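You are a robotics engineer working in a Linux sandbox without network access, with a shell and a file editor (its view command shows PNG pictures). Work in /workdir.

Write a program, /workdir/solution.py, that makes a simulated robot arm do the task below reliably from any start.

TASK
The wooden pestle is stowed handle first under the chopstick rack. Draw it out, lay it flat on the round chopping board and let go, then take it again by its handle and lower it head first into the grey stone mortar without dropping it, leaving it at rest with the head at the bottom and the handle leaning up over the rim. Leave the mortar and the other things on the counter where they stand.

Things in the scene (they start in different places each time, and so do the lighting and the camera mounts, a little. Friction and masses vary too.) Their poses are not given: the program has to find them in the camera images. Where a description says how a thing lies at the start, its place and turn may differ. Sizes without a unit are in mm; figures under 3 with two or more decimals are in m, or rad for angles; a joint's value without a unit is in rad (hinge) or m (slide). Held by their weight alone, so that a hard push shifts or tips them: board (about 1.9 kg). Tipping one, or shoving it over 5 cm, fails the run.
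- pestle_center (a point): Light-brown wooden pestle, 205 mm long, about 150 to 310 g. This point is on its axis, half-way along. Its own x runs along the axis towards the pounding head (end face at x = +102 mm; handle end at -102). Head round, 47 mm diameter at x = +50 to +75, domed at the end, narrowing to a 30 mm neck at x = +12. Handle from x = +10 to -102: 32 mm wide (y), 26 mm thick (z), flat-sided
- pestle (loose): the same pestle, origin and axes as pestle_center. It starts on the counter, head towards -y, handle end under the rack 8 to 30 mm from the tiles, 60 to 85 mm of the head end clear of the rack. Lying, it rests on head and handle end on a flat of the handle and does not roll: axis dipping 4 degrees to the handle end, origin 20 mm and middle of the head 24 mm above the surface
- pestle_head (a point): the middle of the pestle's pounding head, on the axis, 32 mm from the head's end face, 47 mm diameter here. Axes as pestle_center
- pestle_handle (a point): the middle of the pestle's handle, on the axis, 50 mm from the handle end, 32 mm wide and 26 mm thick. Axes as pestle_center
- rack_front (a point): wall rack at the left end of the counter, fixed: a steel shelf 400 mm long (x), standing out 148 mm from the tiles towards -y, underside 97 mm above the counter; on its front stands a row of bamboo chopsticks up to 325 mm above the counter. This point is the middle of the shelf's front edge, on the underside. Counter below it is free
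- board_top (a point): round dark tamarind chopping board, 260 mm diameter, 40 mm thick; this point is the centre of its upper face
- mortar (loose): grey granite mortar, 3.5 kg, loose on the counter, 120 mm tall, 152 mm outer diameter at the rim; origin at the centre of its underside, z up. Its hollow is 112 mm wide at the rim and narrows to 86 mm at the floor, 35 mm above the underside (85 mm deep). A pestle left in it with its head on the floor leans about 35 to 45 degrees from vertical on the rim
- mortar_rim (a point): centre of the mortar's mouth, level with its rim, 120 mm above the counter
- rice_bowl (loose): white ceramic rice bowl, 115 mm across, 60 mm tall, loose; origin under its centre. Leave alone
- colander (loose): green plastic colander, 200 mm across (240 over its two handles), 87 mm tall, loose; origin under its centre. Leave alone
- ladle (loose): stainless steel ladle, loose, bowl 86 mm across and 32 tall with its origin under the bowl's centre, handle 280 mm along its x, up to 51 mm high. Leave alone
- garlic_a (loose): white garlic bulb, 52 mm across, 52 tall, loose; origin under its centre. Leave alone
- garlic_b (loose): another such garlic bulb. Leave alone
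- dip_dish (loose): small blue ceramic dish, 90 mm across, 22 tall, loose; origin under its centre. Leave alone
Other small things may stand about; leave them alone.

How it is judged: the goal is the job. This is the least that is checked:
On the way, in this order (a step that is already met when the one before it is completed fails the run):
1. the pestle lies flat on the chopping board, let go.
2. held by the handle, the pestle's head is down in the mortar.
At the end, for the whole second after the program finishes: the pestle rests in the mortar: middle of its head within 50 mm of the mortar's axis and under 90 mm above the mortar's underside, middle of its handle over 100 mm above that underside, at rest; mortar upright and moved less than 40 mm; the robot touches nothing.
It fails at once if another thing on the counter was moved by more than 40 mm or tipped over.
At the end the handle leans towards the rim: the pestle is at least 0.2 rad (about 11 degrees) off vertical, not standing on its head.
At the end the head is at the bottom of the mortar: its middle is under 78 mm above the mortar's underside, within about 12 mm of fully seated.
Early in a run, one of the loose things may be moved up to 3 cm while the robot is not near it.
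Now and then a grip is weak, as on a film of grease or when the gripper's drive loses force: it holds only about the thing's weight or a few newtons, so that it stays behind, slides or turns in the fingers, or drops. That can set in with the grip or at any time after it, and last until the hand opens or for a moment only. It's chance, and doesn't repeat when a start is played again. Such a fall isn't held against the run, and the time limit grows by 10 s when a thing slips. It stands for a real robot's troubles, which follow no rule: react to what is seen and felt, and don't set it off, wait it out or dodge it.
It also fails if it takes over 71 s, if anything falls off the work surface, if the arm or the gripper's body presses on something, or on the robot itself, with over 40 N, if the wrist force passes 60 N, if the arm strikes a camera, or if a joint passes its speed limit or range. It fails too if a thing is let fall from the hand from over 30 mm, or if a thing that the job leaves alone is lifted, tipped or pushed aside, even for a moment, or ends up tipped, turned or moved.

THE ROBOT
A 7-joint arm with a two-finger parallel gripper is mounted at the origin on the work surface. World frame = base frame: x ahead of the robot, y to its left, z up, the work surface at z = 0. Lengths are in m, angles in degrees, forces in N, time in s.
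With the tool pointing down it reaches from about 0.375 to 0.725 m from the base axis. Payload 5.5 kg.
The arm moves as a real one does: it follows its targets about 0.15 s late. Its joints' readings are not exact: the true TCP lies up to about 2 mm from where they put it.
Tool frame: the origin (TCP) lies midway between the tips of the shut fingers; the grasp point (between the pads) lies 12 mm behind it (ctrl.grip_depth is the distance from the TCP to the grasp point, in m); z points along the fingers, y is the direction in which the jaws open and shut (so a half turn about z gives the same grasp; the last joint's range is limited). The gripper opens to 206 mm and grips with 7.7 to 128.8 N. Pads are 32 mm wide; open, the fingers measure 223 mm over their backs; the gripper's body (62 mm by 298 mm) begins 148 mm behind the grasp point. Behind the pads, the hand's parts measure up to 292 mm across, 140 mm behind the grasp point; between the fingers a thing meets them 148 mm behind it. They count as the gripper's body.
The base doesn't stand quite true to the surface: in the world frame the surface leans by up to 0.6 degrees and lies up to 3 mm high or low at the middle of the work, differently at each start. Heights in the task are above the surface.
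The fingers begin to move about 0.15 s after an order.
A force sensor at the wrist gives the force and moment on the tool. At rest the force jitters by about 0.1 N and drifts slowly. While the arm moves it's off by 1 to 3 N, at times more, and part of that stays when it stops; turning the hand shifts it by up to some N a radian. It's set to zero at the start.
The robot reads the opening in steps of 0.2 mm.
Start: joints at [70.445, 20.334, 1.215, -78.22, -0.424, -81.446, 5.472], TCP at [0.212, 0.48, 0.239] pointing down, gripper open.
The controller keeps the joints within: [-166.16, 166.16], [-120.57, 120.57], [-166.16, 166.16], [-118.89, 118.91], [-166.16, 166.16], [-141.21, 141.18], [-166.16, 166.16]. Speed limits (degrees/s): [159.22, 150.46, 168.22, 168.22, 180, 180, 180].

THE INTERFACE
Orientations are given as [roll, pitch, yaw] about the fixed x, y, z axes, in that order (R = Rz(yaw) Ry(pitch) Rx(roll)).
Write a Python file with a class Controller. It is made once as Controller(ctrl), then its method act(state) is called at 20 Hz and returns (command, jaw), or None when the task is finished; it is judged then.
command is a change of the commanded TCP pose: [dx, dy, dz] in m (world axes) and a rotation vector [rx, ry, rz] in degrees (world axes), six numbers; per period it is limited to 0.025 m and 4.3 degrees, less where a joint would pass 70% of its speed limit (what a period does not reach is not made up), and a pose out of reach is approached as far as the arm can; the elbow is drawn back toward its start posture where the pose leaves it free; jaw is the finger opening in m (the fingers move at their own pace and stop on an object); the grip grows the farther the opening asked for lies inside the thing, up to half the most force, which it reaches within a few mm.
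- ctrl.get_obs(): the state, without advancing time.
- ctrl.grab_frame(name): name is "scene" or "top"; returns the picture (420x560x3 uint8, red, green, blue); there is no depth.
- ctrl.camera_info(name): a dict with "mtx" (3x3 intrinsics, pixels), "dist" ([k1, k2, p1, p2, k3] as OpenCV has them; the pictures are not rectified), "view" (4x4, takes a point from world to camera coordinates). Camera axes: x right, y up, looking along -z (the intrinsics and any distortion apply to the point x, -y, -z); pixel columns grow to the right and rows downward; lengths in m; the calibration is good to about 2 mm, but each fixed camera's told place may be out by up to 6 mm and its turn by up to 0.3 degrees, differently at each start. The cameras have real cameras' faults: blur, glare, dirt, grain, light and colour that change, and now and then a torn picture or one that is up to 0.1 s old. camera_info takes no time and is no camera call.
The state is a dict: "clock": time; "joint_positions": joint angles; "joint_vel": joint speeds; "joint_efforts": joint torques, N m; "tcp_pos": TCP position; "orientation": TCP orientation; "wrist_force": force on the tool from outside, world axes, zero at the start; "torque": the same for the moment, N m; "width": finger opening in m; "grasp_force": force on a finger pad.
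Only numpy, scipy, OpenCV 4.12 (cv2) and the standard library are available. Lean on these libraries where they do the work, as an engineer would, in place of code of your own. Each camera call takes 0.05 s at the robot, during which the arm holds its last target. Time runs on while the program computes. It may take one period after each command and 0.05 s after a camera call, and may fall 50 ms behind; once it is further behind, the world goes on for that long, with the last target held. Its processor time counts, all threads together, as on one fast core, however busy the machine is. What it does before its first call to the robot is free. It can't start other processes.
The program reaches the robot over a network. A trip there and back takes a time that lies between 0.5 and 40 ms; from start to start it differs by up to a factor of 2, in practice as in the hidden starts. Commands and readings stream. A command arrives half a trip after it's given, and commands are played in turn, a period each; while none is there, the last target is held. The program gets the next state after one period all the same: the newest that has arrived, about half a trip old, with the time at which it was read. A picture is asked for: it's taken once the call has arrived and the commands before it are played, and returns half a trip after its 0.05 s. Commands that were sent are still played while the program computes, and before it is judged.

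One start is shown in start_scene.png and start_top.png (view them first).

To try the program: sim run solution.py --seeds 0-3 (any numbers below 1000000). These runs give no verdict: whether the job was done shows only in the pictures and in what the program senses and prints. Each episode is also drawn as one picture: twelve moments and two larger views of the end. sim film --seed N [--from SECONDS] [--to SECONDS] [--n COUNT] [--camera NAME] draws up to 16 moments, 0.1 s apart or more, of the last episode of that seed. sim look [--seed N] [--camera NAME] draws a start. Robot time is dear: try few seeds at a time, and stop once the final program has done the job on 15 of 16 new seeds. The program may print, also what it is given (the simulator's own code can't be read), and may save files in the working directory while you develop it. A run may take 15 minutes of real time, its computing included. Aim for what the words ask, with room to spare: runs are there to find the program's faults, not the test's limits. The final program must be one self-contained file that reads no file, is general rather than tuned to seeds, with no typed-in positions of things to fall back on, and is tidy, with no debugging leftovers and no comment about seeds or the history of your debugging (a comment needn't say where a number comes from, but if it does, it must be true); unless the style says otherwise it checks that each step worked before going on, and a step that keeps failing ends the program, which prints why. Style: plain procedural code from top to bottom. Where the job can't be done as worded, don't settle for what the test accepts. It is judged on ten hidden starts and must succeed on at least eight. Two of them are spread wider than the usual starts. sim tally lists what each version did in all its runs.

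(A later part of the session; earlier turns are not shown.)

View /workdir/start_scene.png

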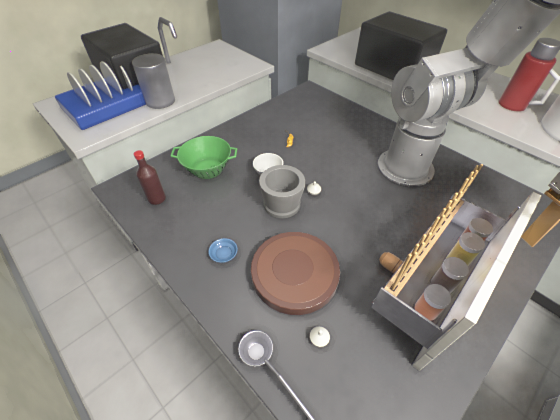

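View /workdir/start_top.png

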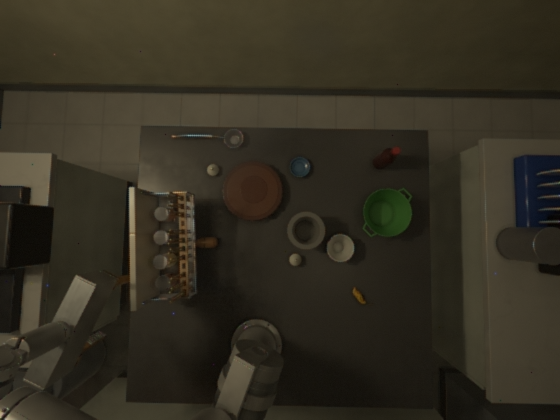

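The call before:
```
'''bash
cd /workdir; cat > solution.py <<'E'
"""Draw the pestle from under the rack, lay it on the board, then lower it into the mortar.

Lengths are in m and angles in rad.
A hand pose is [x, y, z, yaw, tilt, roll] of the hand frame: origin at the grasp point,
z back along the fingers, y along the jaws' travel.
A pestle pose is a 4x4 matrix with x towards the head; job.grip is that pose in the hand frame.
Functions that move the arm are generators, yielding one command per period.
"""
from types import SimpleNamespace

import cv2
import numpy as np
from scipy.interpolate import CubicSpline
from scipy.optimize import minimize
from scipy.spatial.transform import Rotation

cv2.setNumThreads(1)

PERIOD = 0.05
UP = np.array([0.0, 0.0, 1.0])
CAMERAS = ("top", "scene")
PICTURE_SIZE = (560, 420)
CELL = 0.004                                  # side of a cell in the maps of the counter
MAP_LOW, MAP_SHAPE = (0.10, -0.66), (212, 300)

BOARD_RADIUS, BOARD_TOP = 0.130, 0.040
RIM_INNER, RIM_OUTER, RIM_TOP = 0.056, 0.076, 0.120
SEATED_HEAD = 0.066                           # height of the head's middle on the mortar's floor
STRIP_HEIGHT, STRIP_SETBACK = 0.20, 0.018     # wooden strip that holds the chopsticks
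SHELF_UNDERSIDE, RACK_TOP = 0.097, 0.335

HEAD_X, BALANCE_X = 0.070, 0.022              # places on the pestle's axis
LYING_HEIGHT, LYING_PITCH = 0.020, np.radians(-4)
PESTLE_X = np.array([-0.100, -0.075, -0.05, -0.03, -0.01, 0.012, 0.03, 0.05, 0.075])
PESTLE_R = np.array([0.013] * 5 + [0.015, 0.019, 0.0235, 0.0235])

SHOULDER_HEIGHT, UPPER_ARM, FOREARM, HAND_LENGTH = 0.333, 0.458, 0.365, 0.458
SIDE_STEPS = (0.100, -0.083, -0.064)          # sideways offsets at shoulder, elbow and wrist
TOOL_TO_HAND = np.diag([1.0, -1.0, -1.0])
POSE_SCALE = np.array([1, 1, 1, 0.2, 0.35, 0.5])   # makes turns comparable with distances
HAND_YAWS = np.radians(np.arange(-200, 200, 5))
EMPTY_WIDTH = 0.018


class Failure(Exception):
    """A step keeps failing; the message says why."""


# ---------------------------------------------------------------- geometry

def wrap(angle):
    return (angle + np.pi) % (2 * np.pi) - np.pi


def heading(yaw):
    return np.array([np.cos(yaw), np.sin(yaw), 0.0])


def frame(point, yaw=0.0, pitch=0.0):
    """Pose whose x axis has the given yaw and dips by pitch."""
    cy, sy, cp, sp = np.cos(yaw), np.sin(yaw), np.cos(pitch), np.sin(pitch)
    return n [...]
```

View /workdir/m1.png

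```text
data/s00.pkl 9 (array([0.445, 0.312, 0.025]), -105, 94, 744, 601, np.float32(0.99)) [ 0.58  -0.228  0.   ] 1.08
data/s01.pkl 6 (array([0.491, 0.235, 0.025]), -106, 94, 299, 186, np.float32(1.0)) [ 0.48 -0.46  0.  ] 0.74
data/s02.pkl 7 (array([0.449, 0.272, 0.025]), -131, 94, 289, 191, np.float32(1.0)) [ 0.524 -0.296  0.   ] 0.74
data/s03.pkl 6 (array([0.473, 0.209, 0.025]), -87, 94, 651, 404, np.float32(0.99)) [ 0.372 -0.232  0.   ] 0.82
data/s04.pkl 6 (array([0.566, 0.199, 0.025]), -67, 94, 553, 335, np.float32(0.98)) [ 0.596 -0.276  0.   ] 0.77
data/s05.pkl 10 (array([0.611, 0.22 , 0.025]), -91, 94, 729, 505, np.float32(0.98)) [ 0.604 -0.2    0.   ] 0.78
data/s06.pkl 8 (array([0.574, 0.236, 0.025]), -111, 94, 467, 192, np.float32(1.0)) [ 0.62  -0.348  0.   ] 0.79
data/s07.pkl 6 (array([0.537, 0.301, 0.025]), -107, 94, 768, 596, np.float32(0.99)) [ 0.512 -0.316  0.   ] 0.75
data/s08.pkl 6 (array([0.513, 0.281, 0.025]), -97, 94, 448, 339, np.float32(0.99)) [ 0.56  -0.284  0.   ] 0.74
data/s09.pkl 7 (array([0.599, 0.236, 0.025]), -99, 94, 212, 196, np.float32(0.99)) [ 0.324 -0.3    0.   ] 0.83
data/s10.pkl 6 (array([0.518, 0.236, 0.025]), -71, 94, 857, 554, np.float32(0.99)) [ 0.388 -0.228  0.   ] 0.85
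data/s11.pkl 6 (array([0.38 , 0.269, 0.025]), -136, 94, 368, 194, np.float32(1.0)) [ 0.584 -0.388  0.   ] 0.77
data/s12.pkl 6 (array([0.553, 0.231, 0.025]), -80, 94, 1187, 500, np.float32(0.99)) [ 0.596 -0.236  0.   ] 0.76
data/s13.pkl 6 (array([0.549, 0.249, 0.025]), -80, 94, 901, 614, np.float32(0.99)) [ 0.508 -0.332  0.   ] 0.79
data/s14.pkl 10 (array([0.555, 0.221, 0.025]), -74, 94, 670, 543, np.float32(0.99)) [ 0.58  -0.316  0.   ] 0.83
data/s15.pkl 6 (array([0.492, 0.242, 0.025]), -91, 94, 316, 190, np.float32(1.0)) [ 0.616 -0.356  0.   ] 0.82
data/s16.pkl 6 (array([0.503, 0.209, 0.025]), -59, 94, 1372, 553, np.float32(0.98)) [ 0.6   -0.248  0.   ] 0.78
data/s17.pkl 6 (array([0.438, 0.271, 0.025]), -76, 94, 1065, 516, np.float32(0.99)) [ 0.64  -0.256  0.   ] 0.76
data/s18.pkl 6 (array([0.458, 0.288, 0.025]), -102, 94, 204, 180, np.float32(1.0)) [ 0.496 -0.396  0.   ] 0.82
data/s19.pkl 6 (array([0.414, 0.291, 0.025]), -93, 94, 216, 204, np.float32(1.0)) [ 0.66 -0.22  0.  ] 0.81
data/a002.pkl start (array([0.45 , 0.271, 0.025]), -131, 94, 299, 194, np.float32(1.0)) [0.505 0.026 0.   ] [ 0.524 -0.296  0.   ] 0.78
data/a002.pkl second (array([0.45 , 0.272, 0.025]), -131, 94, 344, 191, np.float32(1.0)) [0.52  0.035 0.   ] [ 0.524 -0.296  0.   ] 0.42
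  unchanged True (array([ 0.465, -0.032,  0.105]), -125, 94, 1256, 707, np.float32(0.89))
data/a002.pkl held_head (array([ 0.464, -0.03 ,  0.109]), -125, 105, 1326, 687, np.float32(0.92)) [0.52  0.035 0.   ] [ 0.524 -0.296  0.   ] 0.22
data/a002.pkl board (array([ 0.463, -0.04 ,  0.065]), -125, 94, 1918, 939, np.float32(0.96)) [0.52  0.035 0.   ] [ 0.524 -0.296  0.   ] 0.35
  unchanged True (array([ 0.522, -0.301,  0.175]), -125, 30, 1094, 398, np.float32(0.95))
data/a002.pkl held_handle (array([ 0.52 , -0.302,  0.166]), -125, 30, 1156, 399, np.float32(0.97)) [0.52  0.035 0.   ] [ 0.524 -0.292  0.   ] 0.23
data/a002.pkl end (array([ 0.517, -0.313,  0.066]), -123, 42, 848, 443, np.float32(0.97)) [0.52  0.035 0.   ] [ 0.524 -0.296  0.   ] 0.38
data/a009.pkl start (array([0.598, 0.236, 0.025]), -100, 94, 176, 188, np.float32(0.99)) [ 0.639 -0.015  0.   ] [ 0.324 -0.3    0.   ] 0.75
data/a009.pkl second (array([0.601, 0.237, 0.025]), -95, 94, 99, 189, np.float32(0.98)) [ 0.657 -0.007  0.   ] [ 0.324 -0.3    0.   ] 0.32
  unchanged True (array([ 0.633, -0.084,  0.105]), -95, 94, 1714, 1143, np.float32(0.88))
data/a009.pkl held_head (array([ 0.631, -0.094,  0.101]), -95, 94, 1837, 1077, np.float32(0.93)) [ 0.657 -0.007  0.   ] [ 0.324 -0.3    0.   ] 0.19
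data/a009.pkl board (array([ 0.638, -0.092,  0.065]), -94, 94, 2402, 1324, np.float32(0.95)) [ 0.657 -0.007  0.   ] [ 0.324 -0.3    0.   ] 0.32
  unchanged True (array([ 0.324, -0.305,  0.175]), -95, 30, 778, 336, np.float32(0.92))
data/a009.pkl held_handle (array([ 0.323, -0.313,  0.158]), -95, 30, 915, 364, np.float32(0.95)) [ 0.657 -0.007  0.   ] [ 0.324 -0.3    0.   ] 0.18
data/a009.pkl end (array([ 0.327, -0.318,  0.066]), -94, 43, 944, 508, np.float32(0.96)) [ 0.657 -0.007  0.   ] [ 0.324 -0.296  0.   ] 0.36
data/a011.pkl start (array([0.379, 0.269, 0.025]), -136, 94, 349, 195, np.float32(0.99)) [ 0.542 -0.009  0.   ] [ 0.584 -0.388  0.   ] 0.75
data/a011.pkl second (array([0.377, 0.266, 0.025]), -135, 94, 323, 201, np.float32(0.99)) [0.533 0.017 0.   ] [ 0.584 -0.388  0.   ] 0.33
  unchanged False (array([ 0.492, -0.058,  0.105]), -135, 94, 1642, 729, np.float32(0.84))
data/a011.pkl held_head (array([ 0.482, -0.066,  0.116]), -135, 123, 1665, 701, np.float32(0.85)) [0.533 0.017 0.   ] [ 0.584 -0.388  0.   ] 0.18
data/a011.pkl board (array([ 0.487, -0.062,  0.065]), -139, 94, 2531, 1089, np.float32(0.95)) [0.533 0.017 0.   ] [ 0.584 -0.388  0.   ] 0.34
  unchanged True (array([ 0.582, -0.392,  0.175]), -135, 30, 1006, 305, np.float32(0.99))
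data/a011.pkl held_handle (array([ 0.584, -0.39 ,  0.176]), -135, 30, 1042, 320, np.float32(1.0)) [0.533 0.017 0.   ] [ 0.584 -0.388  0.   ] 0.18
data/a011.pkl end (array([ 0.574, -0.398,  0.066]), -137, 42, 1437, 534, np.float32(0.95)) [0.533 0.017 0.   ] [ 0.588 -0.388  0.   ] 0.34
```

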